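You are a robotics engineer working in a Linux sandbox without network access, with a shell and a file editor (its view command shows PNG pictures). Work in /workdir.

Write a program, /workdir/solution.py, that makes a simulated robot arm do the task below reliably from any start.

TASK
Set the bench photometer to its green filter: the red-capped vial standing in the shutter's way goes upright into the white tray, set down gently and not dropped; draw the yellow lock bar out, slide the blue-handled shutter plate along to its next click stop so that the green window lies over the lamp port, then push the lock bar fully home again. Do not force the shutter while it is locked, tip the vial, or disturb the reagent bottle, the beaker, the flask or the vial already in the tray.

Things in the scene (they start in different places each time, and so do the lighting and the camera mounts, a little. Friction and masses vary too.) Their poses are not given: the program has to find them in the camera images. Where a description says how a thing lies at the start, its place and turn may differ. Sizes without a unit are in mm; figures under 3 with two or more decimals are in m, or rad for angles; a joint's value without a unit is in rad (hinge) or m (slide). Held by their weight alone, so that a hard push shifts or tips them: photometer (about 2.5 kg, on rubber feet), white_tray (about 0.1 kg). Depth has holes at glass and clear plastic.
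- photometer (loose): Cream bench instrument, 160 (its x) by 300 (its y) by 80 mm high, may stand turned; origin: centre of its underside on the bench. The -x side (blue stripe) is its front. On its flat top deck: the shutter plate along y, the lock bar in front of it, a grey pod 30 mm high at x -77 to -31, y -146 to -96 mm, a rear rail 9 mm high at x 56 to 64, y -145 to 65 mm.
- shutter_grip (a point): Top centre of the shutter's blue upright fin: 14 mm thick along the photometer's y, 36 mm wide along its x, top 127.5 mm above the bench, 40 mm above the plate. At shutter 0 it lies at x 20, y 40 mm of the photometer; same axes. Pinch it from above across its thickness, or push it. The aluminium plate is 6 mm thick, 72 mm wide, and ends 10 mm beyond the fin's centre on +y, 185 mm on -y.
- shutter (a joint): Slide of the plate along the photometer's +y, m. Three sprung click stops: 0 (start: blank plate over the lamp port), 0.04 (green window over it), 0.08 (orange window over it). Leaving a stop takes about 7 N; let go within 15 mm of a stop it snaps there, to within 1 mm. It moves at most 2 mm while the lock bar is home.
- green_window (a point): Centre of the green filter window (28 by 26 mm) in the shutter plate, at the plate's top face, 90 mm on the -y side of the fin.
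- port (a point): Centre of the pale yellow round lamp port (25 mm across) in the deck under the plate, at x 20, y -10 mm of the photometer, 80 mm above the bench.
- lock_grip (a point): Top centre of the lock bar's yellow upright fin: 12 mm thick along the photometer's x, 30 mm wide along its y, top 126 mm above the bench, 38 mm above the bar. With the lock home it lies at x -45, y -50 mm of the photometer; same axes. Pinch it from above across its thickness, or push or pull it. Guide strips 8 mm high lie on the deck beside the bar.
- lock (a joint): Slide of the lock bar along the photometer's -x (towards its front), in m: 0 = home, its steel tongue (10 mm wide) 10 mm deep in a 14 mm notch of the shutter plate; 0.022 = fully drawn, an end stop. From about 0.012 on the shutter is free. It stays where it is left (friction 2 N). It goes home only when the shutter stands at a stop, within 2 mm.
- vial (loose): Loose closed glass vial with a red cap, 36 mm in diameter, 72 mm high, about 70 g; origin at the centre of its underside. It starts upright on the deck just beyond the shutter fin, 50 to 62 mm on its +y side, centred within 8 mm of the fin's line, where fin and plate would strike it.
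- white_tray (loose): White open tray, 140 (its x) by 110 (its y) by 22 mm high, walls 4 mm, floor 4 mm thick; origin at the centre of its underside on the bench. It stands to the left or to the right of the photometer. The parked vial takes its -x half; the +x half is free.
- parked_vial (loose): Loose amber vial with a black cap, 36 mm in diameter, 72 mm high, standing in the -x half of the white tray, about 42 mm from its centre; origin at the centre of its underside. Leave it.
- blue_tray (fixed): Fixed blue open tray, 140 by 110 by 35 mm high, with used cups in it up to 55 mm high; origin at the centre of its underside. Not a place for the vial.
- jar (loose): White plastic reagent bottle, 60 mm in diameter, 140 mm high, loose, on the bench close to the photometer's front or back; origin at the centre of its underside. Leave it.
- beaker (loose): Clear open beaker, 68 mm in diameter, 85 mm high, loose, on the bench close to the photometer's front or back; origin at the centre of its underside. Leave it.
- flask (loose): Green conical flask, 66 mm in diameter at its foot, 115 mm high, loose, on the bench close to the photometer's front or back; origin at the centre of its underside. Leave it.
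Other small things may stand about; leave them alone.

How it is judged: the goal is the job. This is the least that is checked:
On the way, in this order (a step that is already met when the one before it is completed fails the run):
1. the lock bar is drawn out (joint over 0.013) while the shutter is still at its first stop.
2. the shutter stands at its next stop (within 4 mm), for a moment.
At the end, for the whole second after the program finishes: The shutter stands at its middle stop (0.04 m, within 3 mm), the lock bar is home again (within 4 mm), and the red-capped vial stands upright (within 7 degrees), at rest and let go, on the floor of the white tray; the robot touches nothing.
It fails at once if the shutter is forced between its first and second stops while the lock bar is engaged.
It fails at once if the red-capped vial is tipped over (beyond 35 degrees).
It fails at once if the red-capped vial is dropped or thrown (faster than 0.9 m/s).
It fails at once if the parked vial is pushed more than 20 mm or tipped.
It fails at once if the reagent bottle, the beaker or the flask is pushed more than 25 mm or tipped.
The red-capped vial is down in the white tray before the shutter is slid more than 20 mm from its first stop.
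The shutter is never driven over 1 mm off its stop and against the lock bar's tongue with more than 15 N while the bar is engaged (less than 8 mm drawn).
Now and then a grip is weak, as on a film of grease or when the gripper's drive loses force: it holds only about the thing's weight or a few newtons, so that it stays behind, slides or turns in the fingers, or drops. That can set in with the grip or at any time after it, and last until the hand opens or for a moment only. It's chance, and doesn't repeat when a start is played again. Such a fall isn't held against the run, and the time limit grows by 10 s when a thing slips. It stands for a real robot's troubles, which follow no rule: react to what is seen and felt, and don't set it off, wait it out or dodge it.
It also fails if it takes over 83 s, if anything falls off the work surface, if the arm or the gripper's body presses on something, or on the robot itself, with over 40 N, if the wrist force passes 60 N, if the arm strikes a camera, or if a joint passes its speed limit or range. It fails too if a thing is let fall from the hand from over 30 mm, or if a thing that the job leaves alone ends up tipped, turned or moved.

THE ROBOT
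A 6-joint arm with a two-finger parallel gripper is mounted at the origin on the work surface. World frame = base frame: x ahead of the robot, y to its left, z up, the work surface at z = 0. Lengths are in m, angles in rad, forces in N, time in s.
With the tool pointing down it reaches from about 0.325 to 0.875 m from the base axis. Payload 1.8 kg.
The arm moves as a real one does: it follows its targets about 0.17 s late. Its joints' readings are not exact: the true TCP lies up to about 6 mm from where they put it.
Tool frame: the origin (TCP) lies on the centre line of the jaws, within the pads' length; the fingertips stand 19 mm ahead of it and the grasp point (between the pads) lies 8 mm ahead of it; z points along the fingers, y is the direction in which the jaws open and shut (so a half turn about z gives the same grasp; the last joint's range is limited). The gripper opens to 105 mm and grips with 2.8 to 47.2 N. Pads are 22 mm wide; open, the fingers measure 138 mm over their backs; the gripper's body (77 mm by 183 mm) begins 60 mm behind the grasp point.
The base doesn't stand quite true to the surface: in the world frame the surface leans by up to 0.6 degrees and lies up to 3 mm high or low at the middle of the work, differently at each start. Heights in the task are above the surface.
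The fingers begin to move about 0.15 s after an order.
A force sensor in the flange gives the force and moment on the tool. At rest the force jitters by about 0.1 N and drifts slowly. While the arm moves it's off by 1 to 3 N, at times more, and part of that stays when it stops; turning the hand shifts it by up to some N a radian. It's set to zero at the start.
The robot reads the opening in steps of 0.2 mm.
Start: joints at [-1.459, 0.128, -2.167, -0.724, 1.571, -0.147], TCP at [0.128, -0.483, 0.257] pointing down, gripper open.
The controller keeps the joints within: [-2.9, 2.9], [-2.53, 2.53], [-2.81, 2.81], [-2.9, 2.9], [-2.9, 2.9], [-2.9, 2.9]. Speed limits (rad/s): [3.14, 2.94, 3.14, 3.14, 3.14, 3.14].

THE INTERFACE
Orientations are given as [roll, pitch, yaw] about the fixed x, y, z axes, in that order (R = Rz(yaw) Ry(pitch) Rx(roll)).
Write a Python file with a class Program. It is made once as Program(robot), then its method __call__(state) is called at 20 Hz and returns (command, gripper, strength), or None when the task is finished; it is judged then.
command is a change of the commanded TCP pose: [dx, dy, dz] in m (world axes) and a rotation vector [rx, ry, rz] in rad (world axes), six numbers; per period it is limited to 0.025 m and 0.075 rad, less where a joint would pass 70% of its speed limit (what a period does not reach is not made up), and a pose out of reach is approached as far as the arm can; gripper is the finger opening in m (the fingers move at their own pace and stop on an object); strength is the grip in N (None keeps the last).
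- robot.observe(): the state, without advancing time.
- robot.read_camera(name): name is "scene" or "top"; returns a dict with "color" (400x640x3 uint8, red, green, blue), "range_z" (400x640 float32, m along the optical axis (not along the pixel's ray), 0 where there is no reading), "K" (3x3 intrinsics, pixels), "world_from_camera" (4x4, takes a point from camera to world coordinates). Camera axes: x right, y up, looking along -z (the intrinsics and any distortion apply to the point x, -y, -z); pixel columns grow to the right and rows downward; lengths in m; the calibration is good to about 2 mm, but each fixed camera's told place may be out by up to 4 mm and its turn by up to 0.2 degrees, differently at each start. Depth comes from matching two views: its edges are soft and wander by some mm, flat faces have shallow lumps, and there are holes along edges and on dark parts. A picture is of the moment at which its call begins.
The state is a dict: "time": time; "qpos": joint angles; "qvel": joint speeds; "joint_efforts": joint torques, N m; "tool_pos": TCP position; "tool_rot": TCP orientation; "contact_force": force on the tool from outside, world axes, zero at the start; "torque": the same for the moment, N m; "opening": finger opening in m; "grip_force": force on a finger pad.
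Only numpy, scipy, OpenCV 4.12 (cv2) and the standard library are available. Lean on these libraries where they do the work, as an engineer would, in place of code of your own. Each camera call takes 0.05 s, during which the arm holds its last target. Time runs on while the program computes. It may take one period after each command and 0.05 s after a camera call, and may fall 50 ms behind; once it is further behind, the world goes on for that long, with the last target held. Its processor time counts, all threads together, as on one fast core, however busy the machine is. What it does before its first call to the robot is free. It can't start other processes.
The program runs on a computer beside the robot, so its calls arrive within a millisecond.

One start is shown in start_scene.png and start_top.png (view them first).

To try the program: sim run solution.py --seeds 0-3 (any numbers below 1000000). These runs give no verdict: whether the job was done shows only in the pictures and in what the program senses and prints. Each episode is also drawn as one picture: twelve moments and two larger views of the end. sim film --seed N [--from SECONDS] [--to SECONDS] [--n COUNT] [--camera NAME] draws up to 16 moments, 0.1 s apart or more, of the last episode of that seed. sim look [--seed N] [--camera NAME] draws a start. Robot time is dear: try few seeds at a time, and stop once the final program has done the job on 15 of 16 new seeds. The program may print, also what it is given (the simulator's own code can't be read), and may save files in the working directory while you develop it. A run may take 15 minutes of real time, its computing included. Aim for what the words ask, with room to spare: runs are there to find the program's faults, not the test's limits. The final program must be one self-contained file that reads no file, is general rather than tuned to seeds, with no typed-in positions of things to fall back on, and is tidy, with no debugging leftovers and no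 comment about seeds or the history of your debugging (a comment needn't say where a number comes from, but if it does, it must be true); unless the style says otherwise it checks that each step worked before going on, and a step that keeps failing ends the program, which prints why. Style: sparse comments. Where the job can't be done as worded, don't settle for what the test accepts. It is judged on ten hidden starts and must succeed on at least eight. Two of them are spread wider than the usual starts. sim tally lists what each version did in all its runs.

View /workdir/start_scene.png

View /workdir/start_top.png

```bash
cd /workdir; ls -la; sim --help; sim run --help; sim look --help; sim film --help; nproc; python3 -c "import matplotlib; print('mpl')"
```

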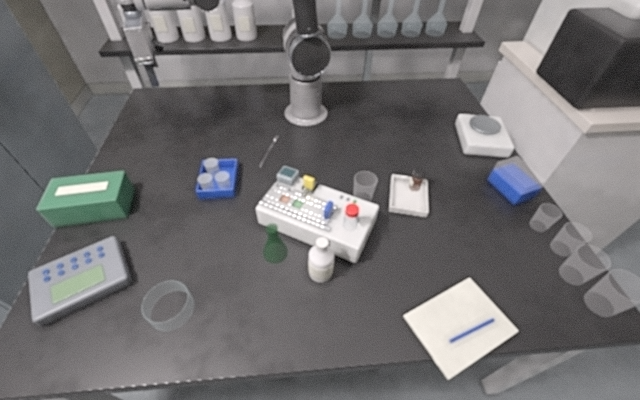

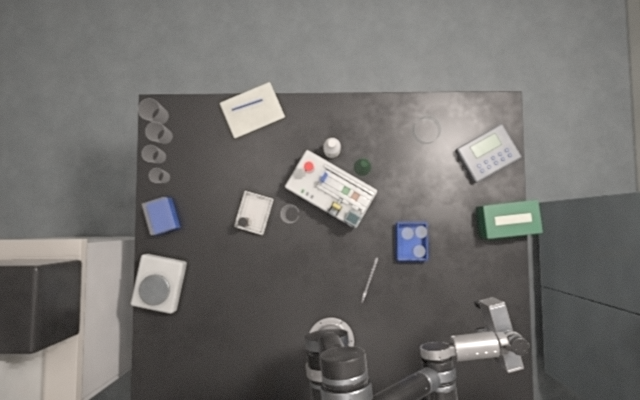

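```text
total 676
drwxr-xr-x  3 agent agent   4096 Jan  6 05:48 .
drwxr-xr-x 23 root  root    4096 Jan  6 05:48 ..
drwxr-xr-x  2 agent agent   4096 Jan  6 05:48 pics
-rw-r--r--  1 agent agent 376482 Jan  1  1970 start_scene.png
-rw-r--r--  1 agent agent 302502 Jan  1  1970 start_top.png
usage: sim [-h] {run,look,film,tally} ...

positional arguments:
  {run,look,film,tally}

options:
  -h, --help            show this help message and exit
usage: sim run [-h] [--seeds SEEDS] [--film] program

positional arguments:
  program

options:
  -h, --help     show this help message and exit
  --seeds SEEDS
  --film
usage: sim look [-h] [--seed SEED] [--camera CAMERA]

options:
  -h, --help       show this help message and exit
  --seed SEED
  --camera CAMERA
usage: sim film [-h] [--seed SEED] [--from START] [--to STOP] [--n N]
                [--camera CAMERA]

options:
  -h, --help       show this help message and exit
  --seed SEED
  --from START
  --to STOP
  --n N
  --camera CAMERA
4
Traceback (most recent call last):
  File "<string>", line 1, in <module>
    import matplotlib; print('mpl')
    ^^^^^^^^^^^^^^^^^
ModuleNotFoundError: No module named 'matplotlib'
```

```bash
cd /workdir; mkdir -p data; cat > cap.py <<'E'
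import numpy as np, pickle, glob, time
class Program:
    def __init__(s, robot): s.r=robot
    def __call__(s, st):
        d={'st':st,'scene':[],'top':[]}
        for i in range(4):
            for n in('scene','top'): d[n].append(s.r.read_camera(n))
        k=len(glob.glob('/workdir/data/c*.pkl'))
        pickle.dump(d,open('/workdir/data/c%d_%d.pkl'%(k,time.time()*1000%100000),'wb'))
        print(k,st, {n:(d[n][0]['K'],d[n][0]['world_from_camera'],list(d[n][0])) for n in('scene','top')} if k==0 else '')
        return None
E
time sim run cap.py --seeds 0-0; ls data pics
```

```text
seed 0: ran (1.7 s)
  peaks (forces smoothed over 0.04 s; joint_speed as a share of its limit): {'wrist_N': 0.01, 'joint_speed': 0.0}
  printed:
    0 {'time': 0.0, 'qpos': array([-1.45871353,  0.12878776, -2.16787234, -0.7237359 ,  1.57080179,
           -0.14673824]), 'qvel': array([ 1.97424811e-03, -9.34153741e-04, -4.19912911e-03, -5.31457533e-04,
           -3.12818491e-03, -4.42096560e-05]), 'joint_efforts': array([ 3.22303356e-04, -1.63482286e+01,  1.27992443e+01, -3.34515517e+00,
           -1.30173909e-02,  1.96077369e-02]), 'tool_pos': array([ 0.12790677, -0.48282474,  0.25659986]), 'tool_rot': array([-3.14127612e+00,  2.10420152e-03, -1.31197496e+00]), 'contact_force': array([0., 0., 0.]), 'torque': array([-6.93017145e-05, -9.75097264e-04,  5.89846476e-04]), 'grip_force': 0.0, 'opening': 0.105324} {'scene': (array([[322.81630869,   0.        , 315.99725446],
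           [  0.        , 322.81630869, 197.85092537],
           [  0.        ,   0.        ,   1.        ]]), array([[ 0.12201051, -0.74197297,  0.65923407,  1.12833648],
           [ 0.99248064,  0.08466227, -0.08839949, -0.06331558],
           [ 0.00977778,  0.66506272,  0.74672349,  0.76668535],
           [ 0.        ,  0.        ,  0.        ,  1.        ]]), ['color', 'range_z', 'K', 'world_from_camera']), 'top': (array([[402.90769051,   0.        , 327.1994009 ],
           [  0.        , 402.90769051, 196.58264155],
           [  0.        ,   0.        ,   1.        ]]), array([[-0.0059336 ,  0.99763673, -0.06845259,  0.44797168],
           [-0.99997424, -0.0061961 , -0.00362304, -0.00339123],
           [-0.00403861,  0.06842933,  0.99764779,  1.53977605],
           [ 0.        ,  0.        ,  0.        ,  1.        ]]), ['color', 'range_z', 'K', 'world_from_camera'])}
1 run
data:
c0_6923.pkl

pics:

real	0m5.200s
user	0m0.021s
sys	0m0.008s
```

```bash
cd /workdir; rm data/*; sed -i "s#'/workdir/data/c%d_%d.pkl'%(k,time.time()\*1000%100000)#'/workdir/data/c%d.pkl'%(int(abs(d['top'][0]['world_from_camera'][0,3])*1e6))#; s#print(k,st.*#print(int(abs(d['top'][0]['world_from_camera'][0,3])*1e6))#; s/range(4)/range(3)/" cap.py; sim run cap.py --seeds 0-11 | tee caplog; ls data pics
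```

```text
seed 0: ran (1.6 s)
  peaks (forces smoothed over 0.04 s; joint_speed as a share of its limit): {'wrist_N': 0.01, 'joint_speed': 0.0}
  printed:
    447971
seed 1: ran (1.6 s)
  peaks (forces smoothed over 0.04 s; joint_speed as a share of its limit): {'wrist_N': 0.01, 'joint_speed': 0.0}
  printed:
    445596
seed 2: ran (1.6 s)
  peaks (forces smoothed over 0.04 s; joint_speed as a share of its limit): {'wrist_N': 0.01, 'joint_speed': 0.0}
  printed:
    439599
seed 3: ran (1.6 s)
  peaks (forces smoothed over 0.04 s; joint_speed as a share of its limit): {'wrist_N': 0.01, 'joint_speed': 0.0}
  printed:
    440099
seed 4: ran (1.6 s)
  peaks (forces smoothed over 0.04 s; joint_speed as a share of its limit): {'wrist_N': 0.01, 'joint_speed': 0.0}
  printed:
    442520
seed 5: ran (1.6 s)
  peaks (forces smoothed over 0.04 s; joint_speed as a share of its limit): {'wrist_N': 0.01, 'joint_speed': 0.0}
  printed:
    441874
seed 6: ran (1.6 s)
  peaks (forces smoothed over 0.04 s; joint_speed as a share of its limit): {'wrist_N': 0.01, 'joint_speed': 0.0}
  printed:
    480709
seed 7: ran (1.6 s)
  peaks (forces smoothed over 0.04 s; joint_speed as a share of its limit): {'wrist_N': 0.01, 'joint_speed': 0.0}
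  printed:
    422741
seed 8: ran (1.6 s)
  peaks (forces smoothed over 0.04 s; joint_speed as a share of its limit): {'wrist_N': 0.01, 'joint_speed': 0.0}
  printed:
    469039
seed 9: ran (1.6 s)
  peaks (forces smoothed over 0.04 s; joint_speed as a share of its limit): {'wrist_N': 0.01, 'joint_speed': 0.0}
  printed:
    451246
seed 10: ran (1.6 s)
  peaks (forces smoothed over 0.04 s; joint_speed as a share of its limit): {'wrist_N': 0.01, 'joint_speed': 0.0}
  printed:
    478967
seed 11: ran (1.6 s)
  peaks (forces smoothed over 0.04 s; joint_speed as a share of its limit): {'wrist_N': 0.01, 'joint_speed': 0.0}
  printed:
    433593
12 run
data:
c422741.pkl
c433593.pkl
c439599.pkl
c440099.pkl
c441874.pkl
c442520.pkl
c445596.pkl
c447971.pkl
c451246.pkl
c469039.pkl
c478967.pkl
c480709.pkl

pics:
```

```bash
cd /workdir; i=0; for n in $(grep -E '^ +[0-9]+$' caplog); do mv data/c$n.pkl data/s$i.pkl; i=$((i+1)); done
cat > v.py <<'E'
import pickle,numpy as np,cv2
def load(i): return pickle.load(open(f'data/s{i}.pkl','rb'))
def cloud(f):
    z=f['range_z'];K=f['K'];T=f['world_from_camera']
    v,u=np.mgrid[:400,:640]
    p=np.stack([(u-K[0,2])/K[0,0]*z,-(v-K[1,2])/K[1,1]*z,-z],-1)
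    return p@T[:3,:3].T+T[:3,3]
if __name__=='__main__':
  for cam,(x0,y0,w,h) in(('top',(210,110,240,160)),('scene',(190,140,270,180))):
    t=[cv2.resize(load(i)[cam][0]['color'][y0:y0+h,x0:x0+w,::-1],(600,400),interpolation=cv2.INTER_CUBIC) for i in range(12)]
    cv2.imwrite(f'pics/{cam}.png',np.vstack([np.hstack(t[i:i+3]) for i in range(0,12,3)]))
  d=load(0);rows=[]
  for cam,(x0,y0,w,h) in(('top',(220,120,180,120)),('scene',(245,155,195,130))):
    f=d[cam][0];P=cloud(f);z=cv2.applyColorMap(np.clip((P[...,2]+.01)/.17*255,0,255).astype(np.uint8),cv2.COLORMAP_TURBO);z[f['range_z']==0]=0
    c=np.mean([g['color'] for g in d[cam]],0).astype(np.uint8)
    rows.append(np.hstack([cv2.resize(a[y0:y0+h,x0:x0+w],(900,600),interpolation=cv2.INTER_NEAREST) for a in(c[...,::-1],z)]))
    print(np.std(d[cam][0]['color'].astype(float)-d[cam][1]['color']),np.median(abs(d[cam][0]['range_z']-d[cam][1]['range_z'])[y0:y0+h,x0:x0+w]))
  cv2.imwrite('pics/d.png',np.vstack(rows))
E
python3 v.py
```

View /workdir/pics/top.png

View /workdir/pics/scene.png

View /workdir/pics/d.png

```text
2.030895221100007 0.003465414
4.666744235238775 0.001696527
```

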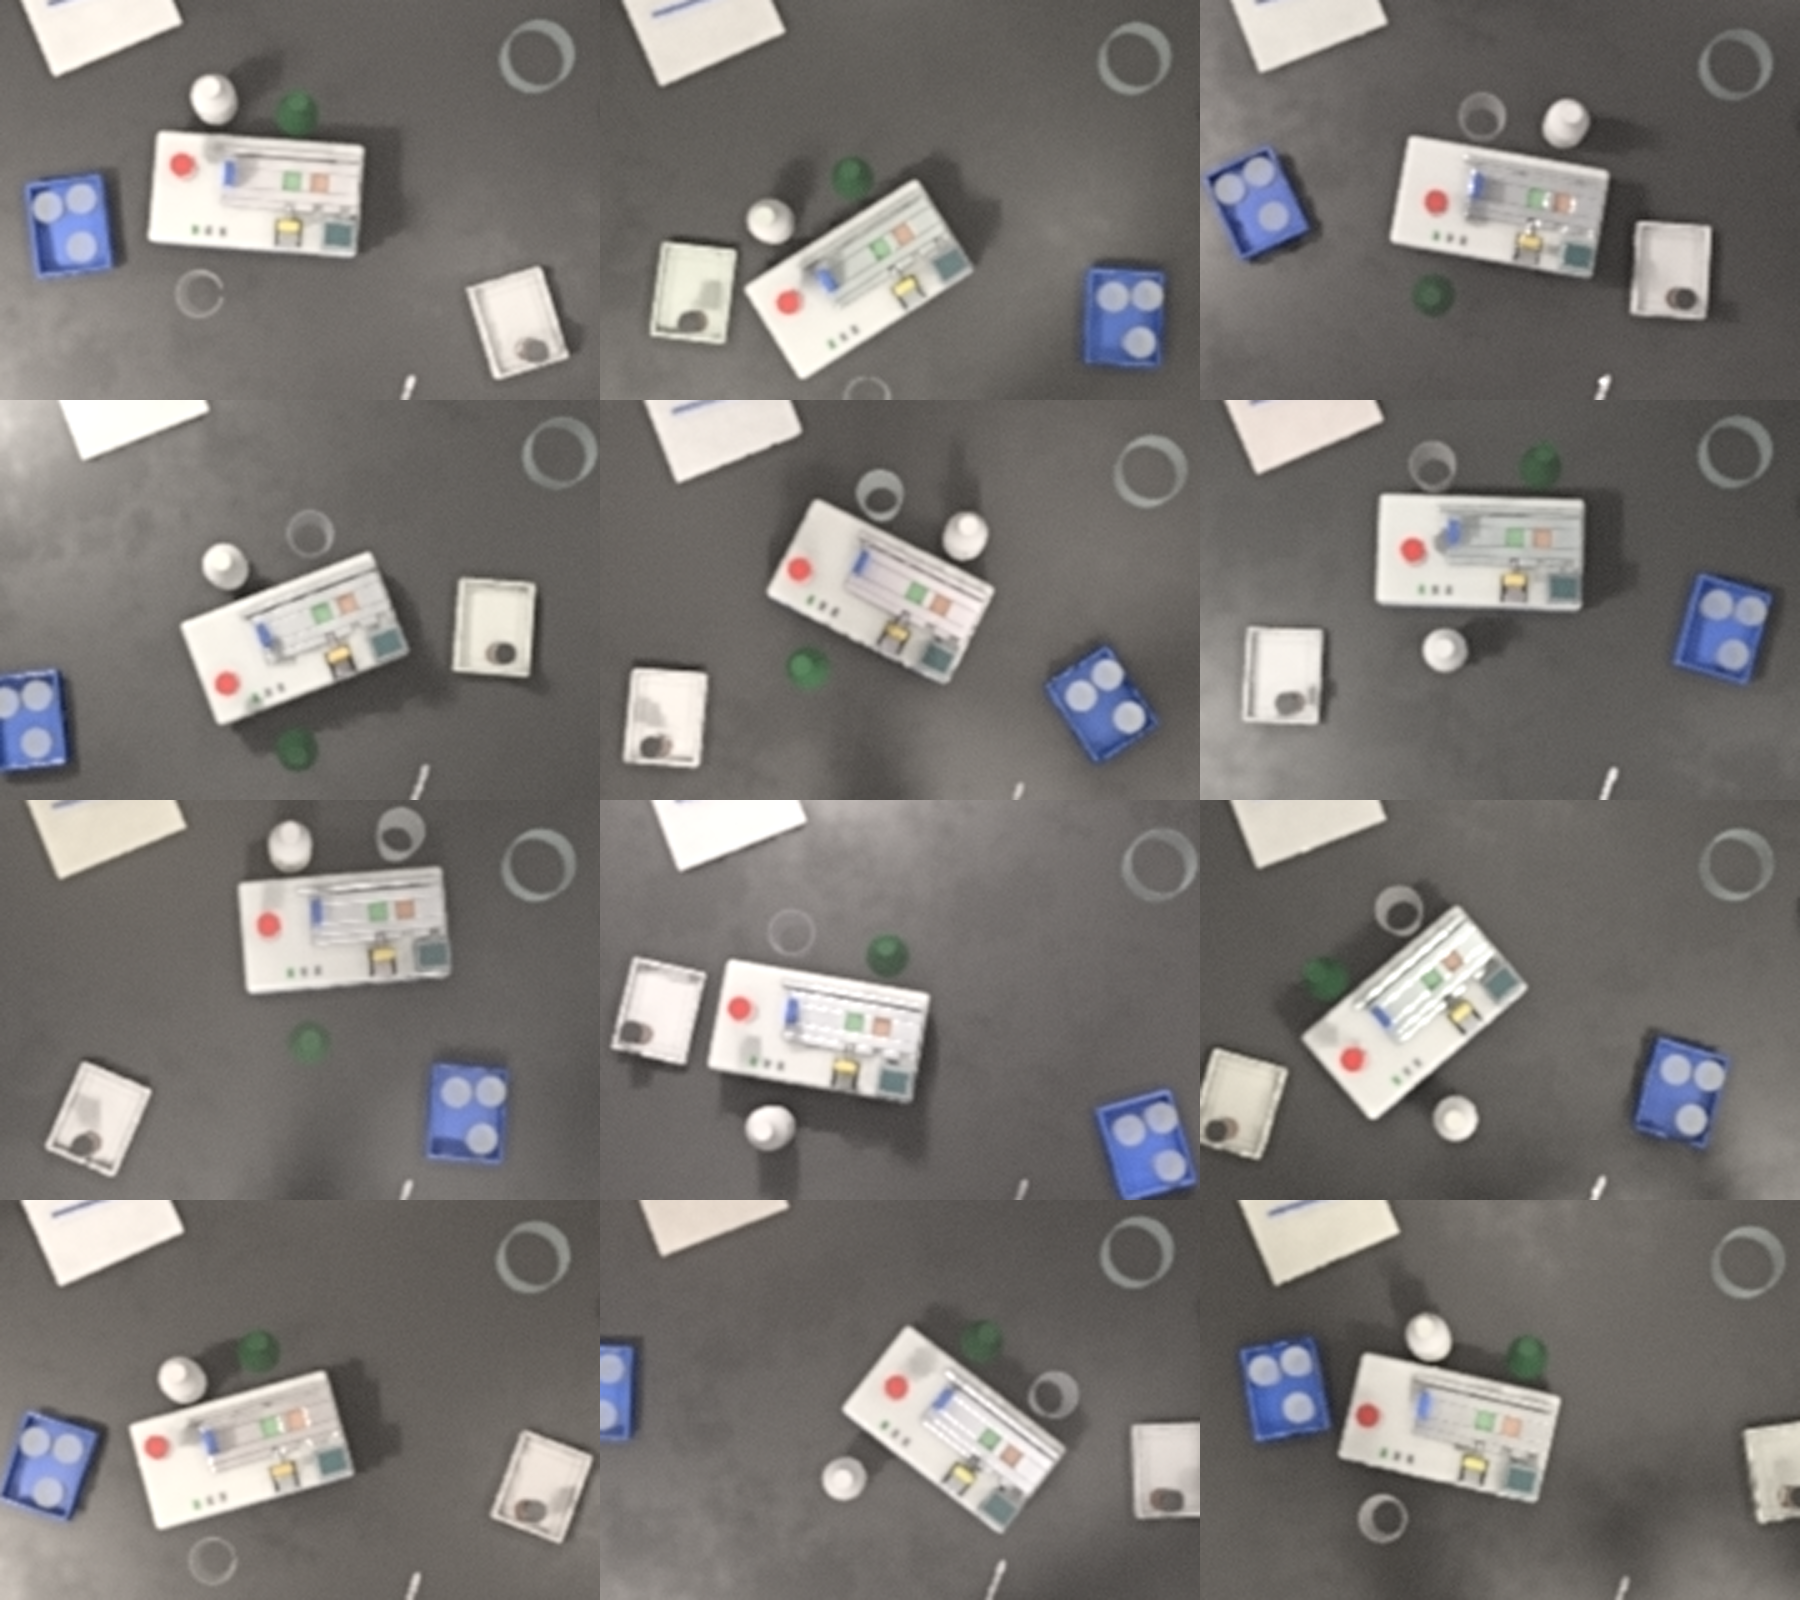

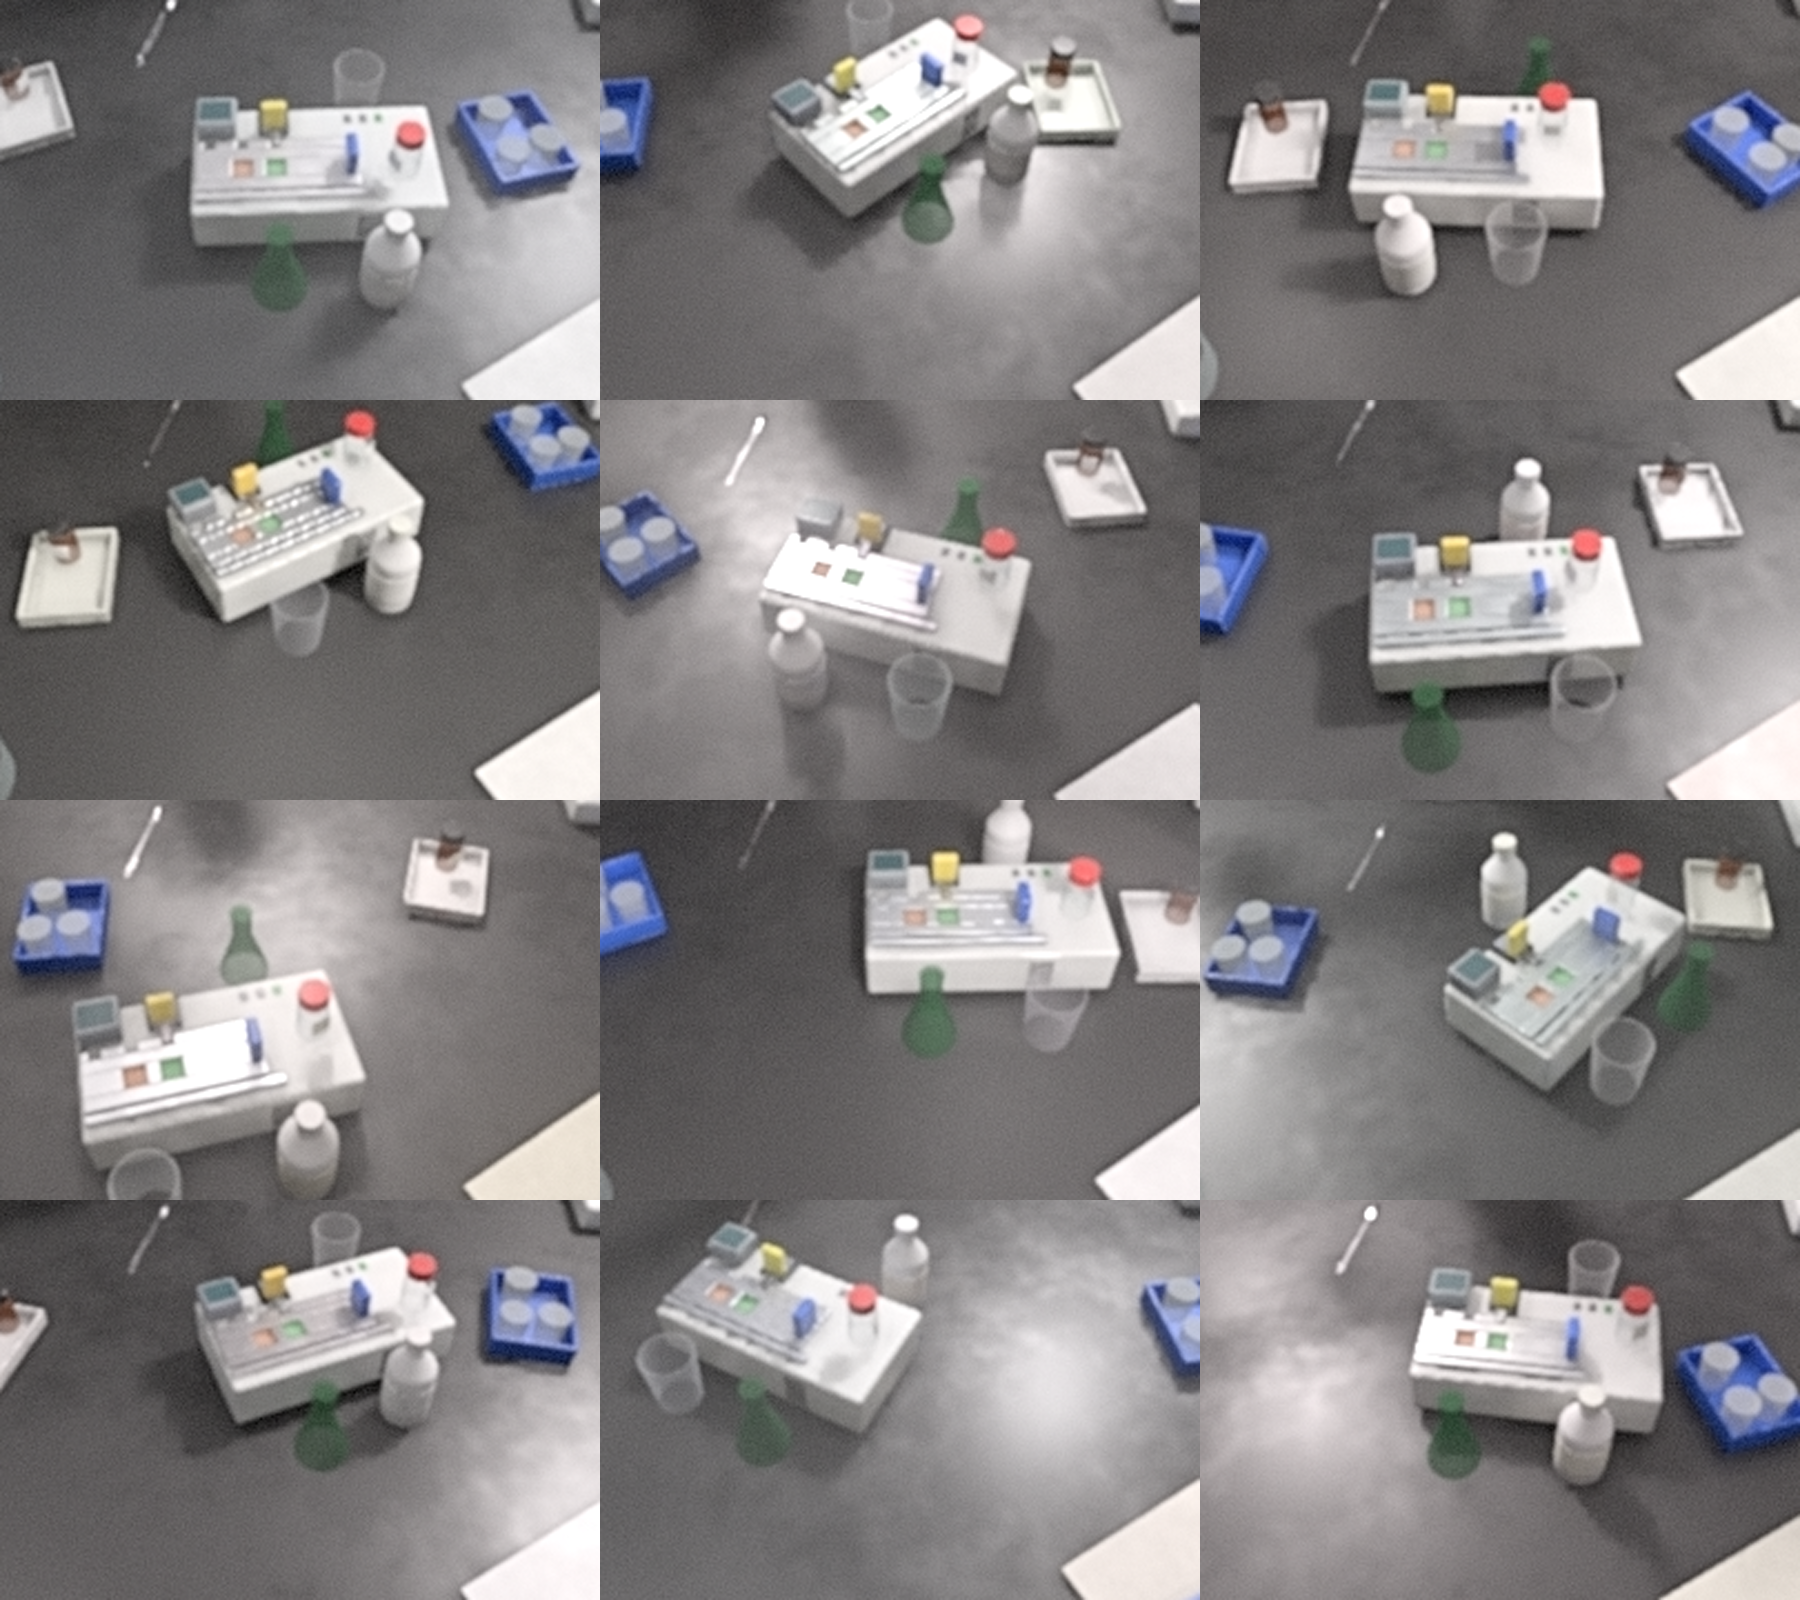

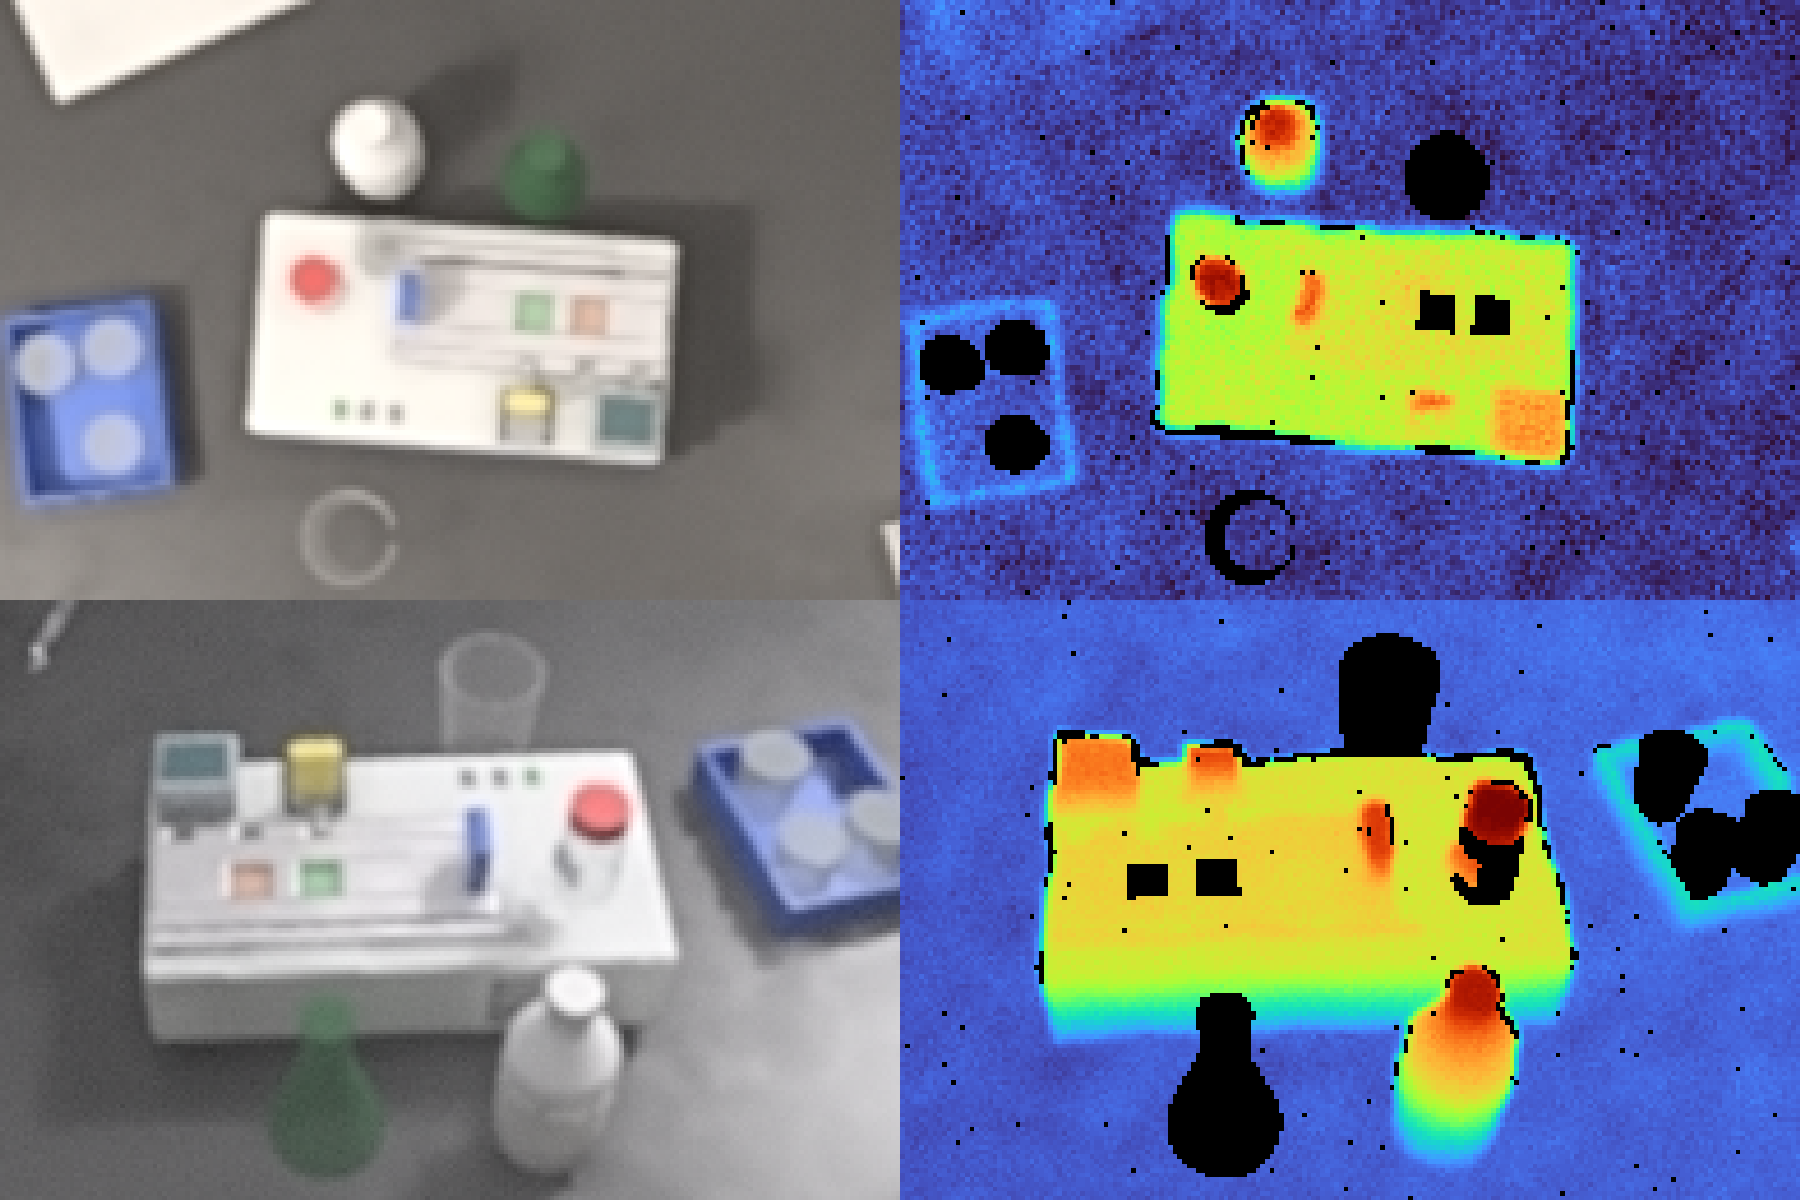

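```bash
cd /workdir; cat > p1.py <<'E'
from v import *
from scipy import ndimage as ni
np.set_printoptions(precision=1,suppress=True,linewidth=200)
def hit(f,uv,z):
    K=f['K'];T=f['world_from_camera'];d=T[:3,:3]@[(uv[0]-K[0,2])/K[0,0],-(uv[1]-K[1,2])/K[1,1],-1]
    return T[:3,3]+d*(z-T[2,3])/d[2]
tiles=[]
for i in range(12):
    d=load(i);res={}
    for cam in('top','scene'):
        f=d[cam][0];P=cloud(f);c=np.mean([g['color'] for g in d[cam]],0)
        ok=(f['range_z']>0)&(P[...,0]>.25)&(P[...,0]<.9)&(abs(P[...,1])<.45)
        q=P[ok&(abs(P[...,2])<.03)];A=np.c_[q[:,0]-.55,q[:,1],np.ones(len(q))];k=np.ones(len(q),bool)
        for _ in range(4):
            w=np.linalg.lstsq(A[k],q[k,2],rcond=None)[0];r=q[:,2]-A@w;k=abs(r)<2.5*r[k].std()
        h=P[...,2]-(w[0]*(P[...,0]-.55)+w[1]*P[...,1]+w[2])
        m=ok&(h>.065)&(h<.16)
        m=ni.binary_fill_holes(ni.binary_closing(m));l,n=ni.label(m);m=l==np.argmax(np.bincount(l.ravel())[1:])+1
        wb=np.median(c[m],0);cc=c/wb*wb.mean();R,G,B=cc.transpose(2,0,1);S=cc.max(-1)+10
        sc={'red':((R-np.maximum(G,B)*1.-abs(G-B))/S,.148),'blue':((B-np.maximum(R,G))/S,.108),'yel':((np.minimum(R,G)-B-.5*abs(R-G))/S,.107),'grn':((G-np.maximum(R,B))/S,.085)}
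        m2=ni.binary_dilation(m,iterations=3);out=[]
        for k,(s,z) in sc.items():
            s=ni.gaussian_filter(s,.6)*(m2 if k!='grn' else ni.binary_erosion(m,iterations=6));pk=s.max();l,n=ni.label(s>pk*.45);b=l==l.flat[s.argmax()]
            v,u=ni.center_of_mass(np.clip(s-pk*.4,0,pk*.25)*b);res[cam,k]=hit(f,(u,v),z)[:2]*1e3;out.append('%s %.2f/%d'%(k,pk,b.sum()))
        print(i,cam,w*1e3,'deck',round(np.median(h[m&ok])*1e3,1),wb,out)
    print('   diff',[res['top',k]-res['scene',k] for k in sc])
    for cam in('top','scene'):
        y=res[cam,'blue']-res[cam,'grn'];L=np.linalg.norm(y);y/=L;x=np.array([y[1],-y[0]]);M=np.array([x,y])
        print('   ',cam,res[cam,'blue'],round(np.degrees(np.arctan2(x[1],x[0])),1),round(L,1),M@(res[cam,'yel']-res[cam,'blue']),M@(res[cam,'red']-res[cam,'blue']))
E
python3 p1.py
```

```text
0 top [0.6 7.7 0.5] deck 84.4 [233.  225.  218.3] ['red 0.48/74', 'blue 0.27/55', 'yel 0.23/67', 'grn 0.14/52']
0 scene [-4.4  8.3  8.3] deck 84.9 [205.  201.3 203.3] ['red 0.43/127', 'blue 0.27/86', 'yel 0.33/160', 'grn 0.14/65']
   diff [array([10.8,  0. ]), array([18.1, -1.2]), array([18.5,  0.1]), array([14.3,  0.5])]
    top [609.4  93.7] -5.7 89.4 [-65.8 -92.1] [ 2.4 64.1]
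    scene [591.3  94.9] -3.3 90.9 [-70.  -90.5] [12.5 63.1]
1 top [-9.8  4.8 -0.8] deck 83.4 [215.3 213.  203. ] ['red 0.49/77', 'blue 0.28/62', 'yel 0.22/60', 'grn 0.13/55']
1 scene [-8.5  2.2 -3.3] deck 85.6 [225.8 221.7 220.8] ['red 0.42/118', 'blue 0.33/102', 'yel 0.37/124', 'grn 0.14/42']
   diff [array([-8.5,  9.7]), array([-4.8,  8.8]), array([-1.4,  6.8]), array([-4. ,  8.1])]
    top [455.9 114.3] 29.9 88.9 [-64.2 -94.1] [-0.5 59.5]
    scene [460.6 105.5] 29.7 88.0 [-65.8 -91. ] [ 2.1 56.9]
2 top [6.2 7.5 3. ] deck 82.8 [192.5 184.  180.3] ['red 0.48/65', 'blue 0.27/52', 'yel 0.20/57', 'grn 0.14/50']
2 scene [ 1.5 11.3 -2.9] deck 84.0 [202.3 194.7 195.3] ['red 0.55/153', 'blue 0.35/99', 'yel 0.34/177', 'grn 0.16/73']
   diff [array([ 5.6, -2.8]), array([ 5.9, -3.8]), array([ 9. , -3.9]), array([ 6.6, -1.4])]
    top [593.3  27.2] -9.4 86.0 [-66.3 -88.9] [-36.3  53.3]
    scene [587.4  31. ] -9.6 88.5 [-69.1 -89.5] [-36.1  52.3]
3 top [12.   0.6  1.9] deck 83.7 [223.3 218.3 212. ] ['red 0.49/69', 'blue 0.24/50', 'yel 0.17/65', 'grn 0.14/51']
3 scene [10.9  2.2 -4.7] deck 85.4 [211.  206.7 202.7] ['red 0.25/4', 'blue 0.35/115', 'yel 0.30/172', 'grn 0.14/62']
   diff [array([-34.1,  -8.5]), array([-5.4, -2.6]), array([ 1.2, -3.4]), array([-1.2, -2.9])]
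    top [498.6  70.2] 23.8 89.7 [-67.  -88.8] [-44.2  74. ]
    scene [504.   72.8] 21.4 87.8 [-69.  -88.4] [-18.3  67.2]
4 top [-6.6 -1.3  3.5] deck 84.0 [213.7 203.2 198. ] ['red 0.50/69', 'blue 0.25/49', 'yel 0.19/66', 'grn 0.17/47']
4 scene [-8.7 -0.1  5.1] deck 83.4 [214.  208.  207.3] ['red 0.46/173', 'blue 0.23/85', 'yel 0.18/101', 'grn 0.12/40']
   diff [array([ 3.7, -4.2]), array([ 9.8, -3.8]), array([ 7.8, -2.7]), array([ 4.8, -1.7])]
    top [629.   69.1] -27.1 90.4 [-65.3 -92.9] [-53.4  69.9]
    scene [619.2  72.9] -23.7 90.1 [-68.4 -89. ] [-43.8  75.8]
5 top [ 1.8 10.7 -9.3] deck 84.2 [194.7 192.3 187. ] ['red 0.54/76', 'blue 0.28/56', 'yel 0.18/63', 'grn 0.14/54']
5 scene [-2.2  8.6 -1.1] deck 83.6 [203.  201.7 202.7] ['red 0.53/174', 'blue 0.32/106', 'yel 0.33/170', 'grn 0.15/83']
   diff [array([1.1, 0.7]), array([0.4, 0.9]), array([2.8, 1.3]), array([-0.9,  0.7])]
    top [658.1  62.7] -3.5 89.9 [-63.7 -91.9] [-32.9  53.8]
    scene [657.7  61.8] -2.6 89.6 [-67.5 -91.5] [-32.9  54.4]
6 top [-5.8 -0.7 -1. ] deck 83.3 [205.7 199.  194.7] ['red 0.47/72', 'blue 0.23/51', 'yel 0.20/65', 'grn 0.16/51']
6 scene [-6.4  2.2  4.1] deck 84.8 [222.3 213.3 212.7] ['red 0.33/157', 'blue 0.19/98', 'yel 0.31/136', 'grn 0.17/76']
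   diff [array([-4.3, -2.9]), array([ 2.6, -3.9]), array([ 1.6, -1.3]), array([-0.2, -3.2])]
    top [703.2 -32.1] 3.6 90.3 [-65.5 -92. ] [-20.5  70.1]
    scene [700.6 -28.2] 5.4 91.2 [-67.5 -92.6] [-11.5  69. ]
7 top [ 7.8  9.5 -1.9] deck 83.1 [238.7 232.7 229.7] ['red 0.50/72', 'blue 0.27/53', 'yel 0.21/70', 'grn 0.13/47']
7 scene [2.1 9.4 4.4] deck 83.1 [216.3 211.  210.7] ['red 0.49/178', 'blue 0.32/115', 'yel 0.35/195', 'grn 0.14/65']
   diff [array([ 2.6, -5.7]), array([ 1.9, -3.7]), array([ 6.3, -4.4]), array([ 5.5, -4. ])]
    top [545.5 171.8] -7.3 90.1 [-66.9 -89.7] [-9.7 67.3]
    scene [543.6 175.5] -9.6 90.4 [-67.7 -92.3] [-13.3  68.7]
8 top [-2.7  2.2  0.3] deck 83.9 [230.3 226.5 217.7] ['red 0.54/77', 'blue 0.26/44', 'yel 0.21/65', 'grn 0.13/47']
8 scene [-3.3 -2.7 -2.7] deck 84.6 [187.3 190.  187.7] ['red 0.13/8', 'blue 0.30/152', 'yel 0.29/114', 'grn 0.15/62']
   diff [array([-25.7,  25.8]), array([-6.1,  1.8]), array([-3.7,  1.5]), array([-5.2, -1.6])]
    top [539.1 157.8] 39.8 90.1 [-62.2 -92.6] [-24.4  67. ]
    scene [545.2 156.1] 40.8 87.0 [-65.4 -89.8] [-24.1  36.3]
9 top [-5.8 -2.4  0.1] deck 83.1 [219.  208.3 199.7] ['red 0.44/65', 'blue 0.26/54', 'yel 0.17/56', 'grn 0.13/52']
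9 scene [-5.7  0.2  0.7] deck 85.1 [193.  184.3 183.3] ['red 0.47/140', 'blue 0.31/111', 'yel 0.29/154', 'grn 0.15/63']
   diff [array([ 6.4, -2.1]), array([ 8.1, -0.2]), array([14.3, -1.1]), array([9.5, 0.5])]
    top [520.1 131.4] 13.4 88.3 [-66.2 -91.7] [ 9.5 72.4]
    scene [512.  131.5] 12.3 88.7 [-70.4 -90.6] [10.3 74.1]
10 top [-7.   7.5  5.6] deck 83.7 [227.3 221.  215.7] ['red 0.48/69', 'blue 0.24/49', 'yel 0.22/62', 'grn 0.12/42']
10 scene [-5.5  4.6  1. ] deck 82.7 [200.  197.  200.3] ['red 0.42/146', 'blue 0.27/127', 'yel 0.36/119', 'grn 0.16/50']
   diff [array([ 0.2, -3.8]), array([ 3.3, -3.5]), array([ 5.6, -3. ]), array([ 0.1, -2.9])]
    top [551.3 -72.3] -38.4 90.1 [-63.4 -91.8] [-31.8  62.9]
    scene [548.  -68.8] -36.6 88.5 [-67.9 -91.4] [-27.5  66. ]
11 top [ 3.  -2.1 -0.9] deck 83.0 [211.3 205.  196.2] ['red 0.50/64', 'blue 0.30/62', 'yel 0.24/68', 'grn 0.14/58']
11 scene [ 1.8 -2.8 -1.9] deck 84.5 [212.  206.  207.3] ['red 0.52/170', 'blue 0.34/98', 'yel 0.40/155', 'grn 0.15/54']
   diff [array([-4.9,  2.2]), array([-5.6,  2.1]), array([-2.3,  0.5]), array([-3.4,  1.8])]
    top [561.  125.2] -13.9 90.7 [-64.2 -90.8] [-35.4  70.4]
    scene [566.6 123.1] -15.3 91.0 [-65.6 -91.7] [-37.8  69.2]
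```

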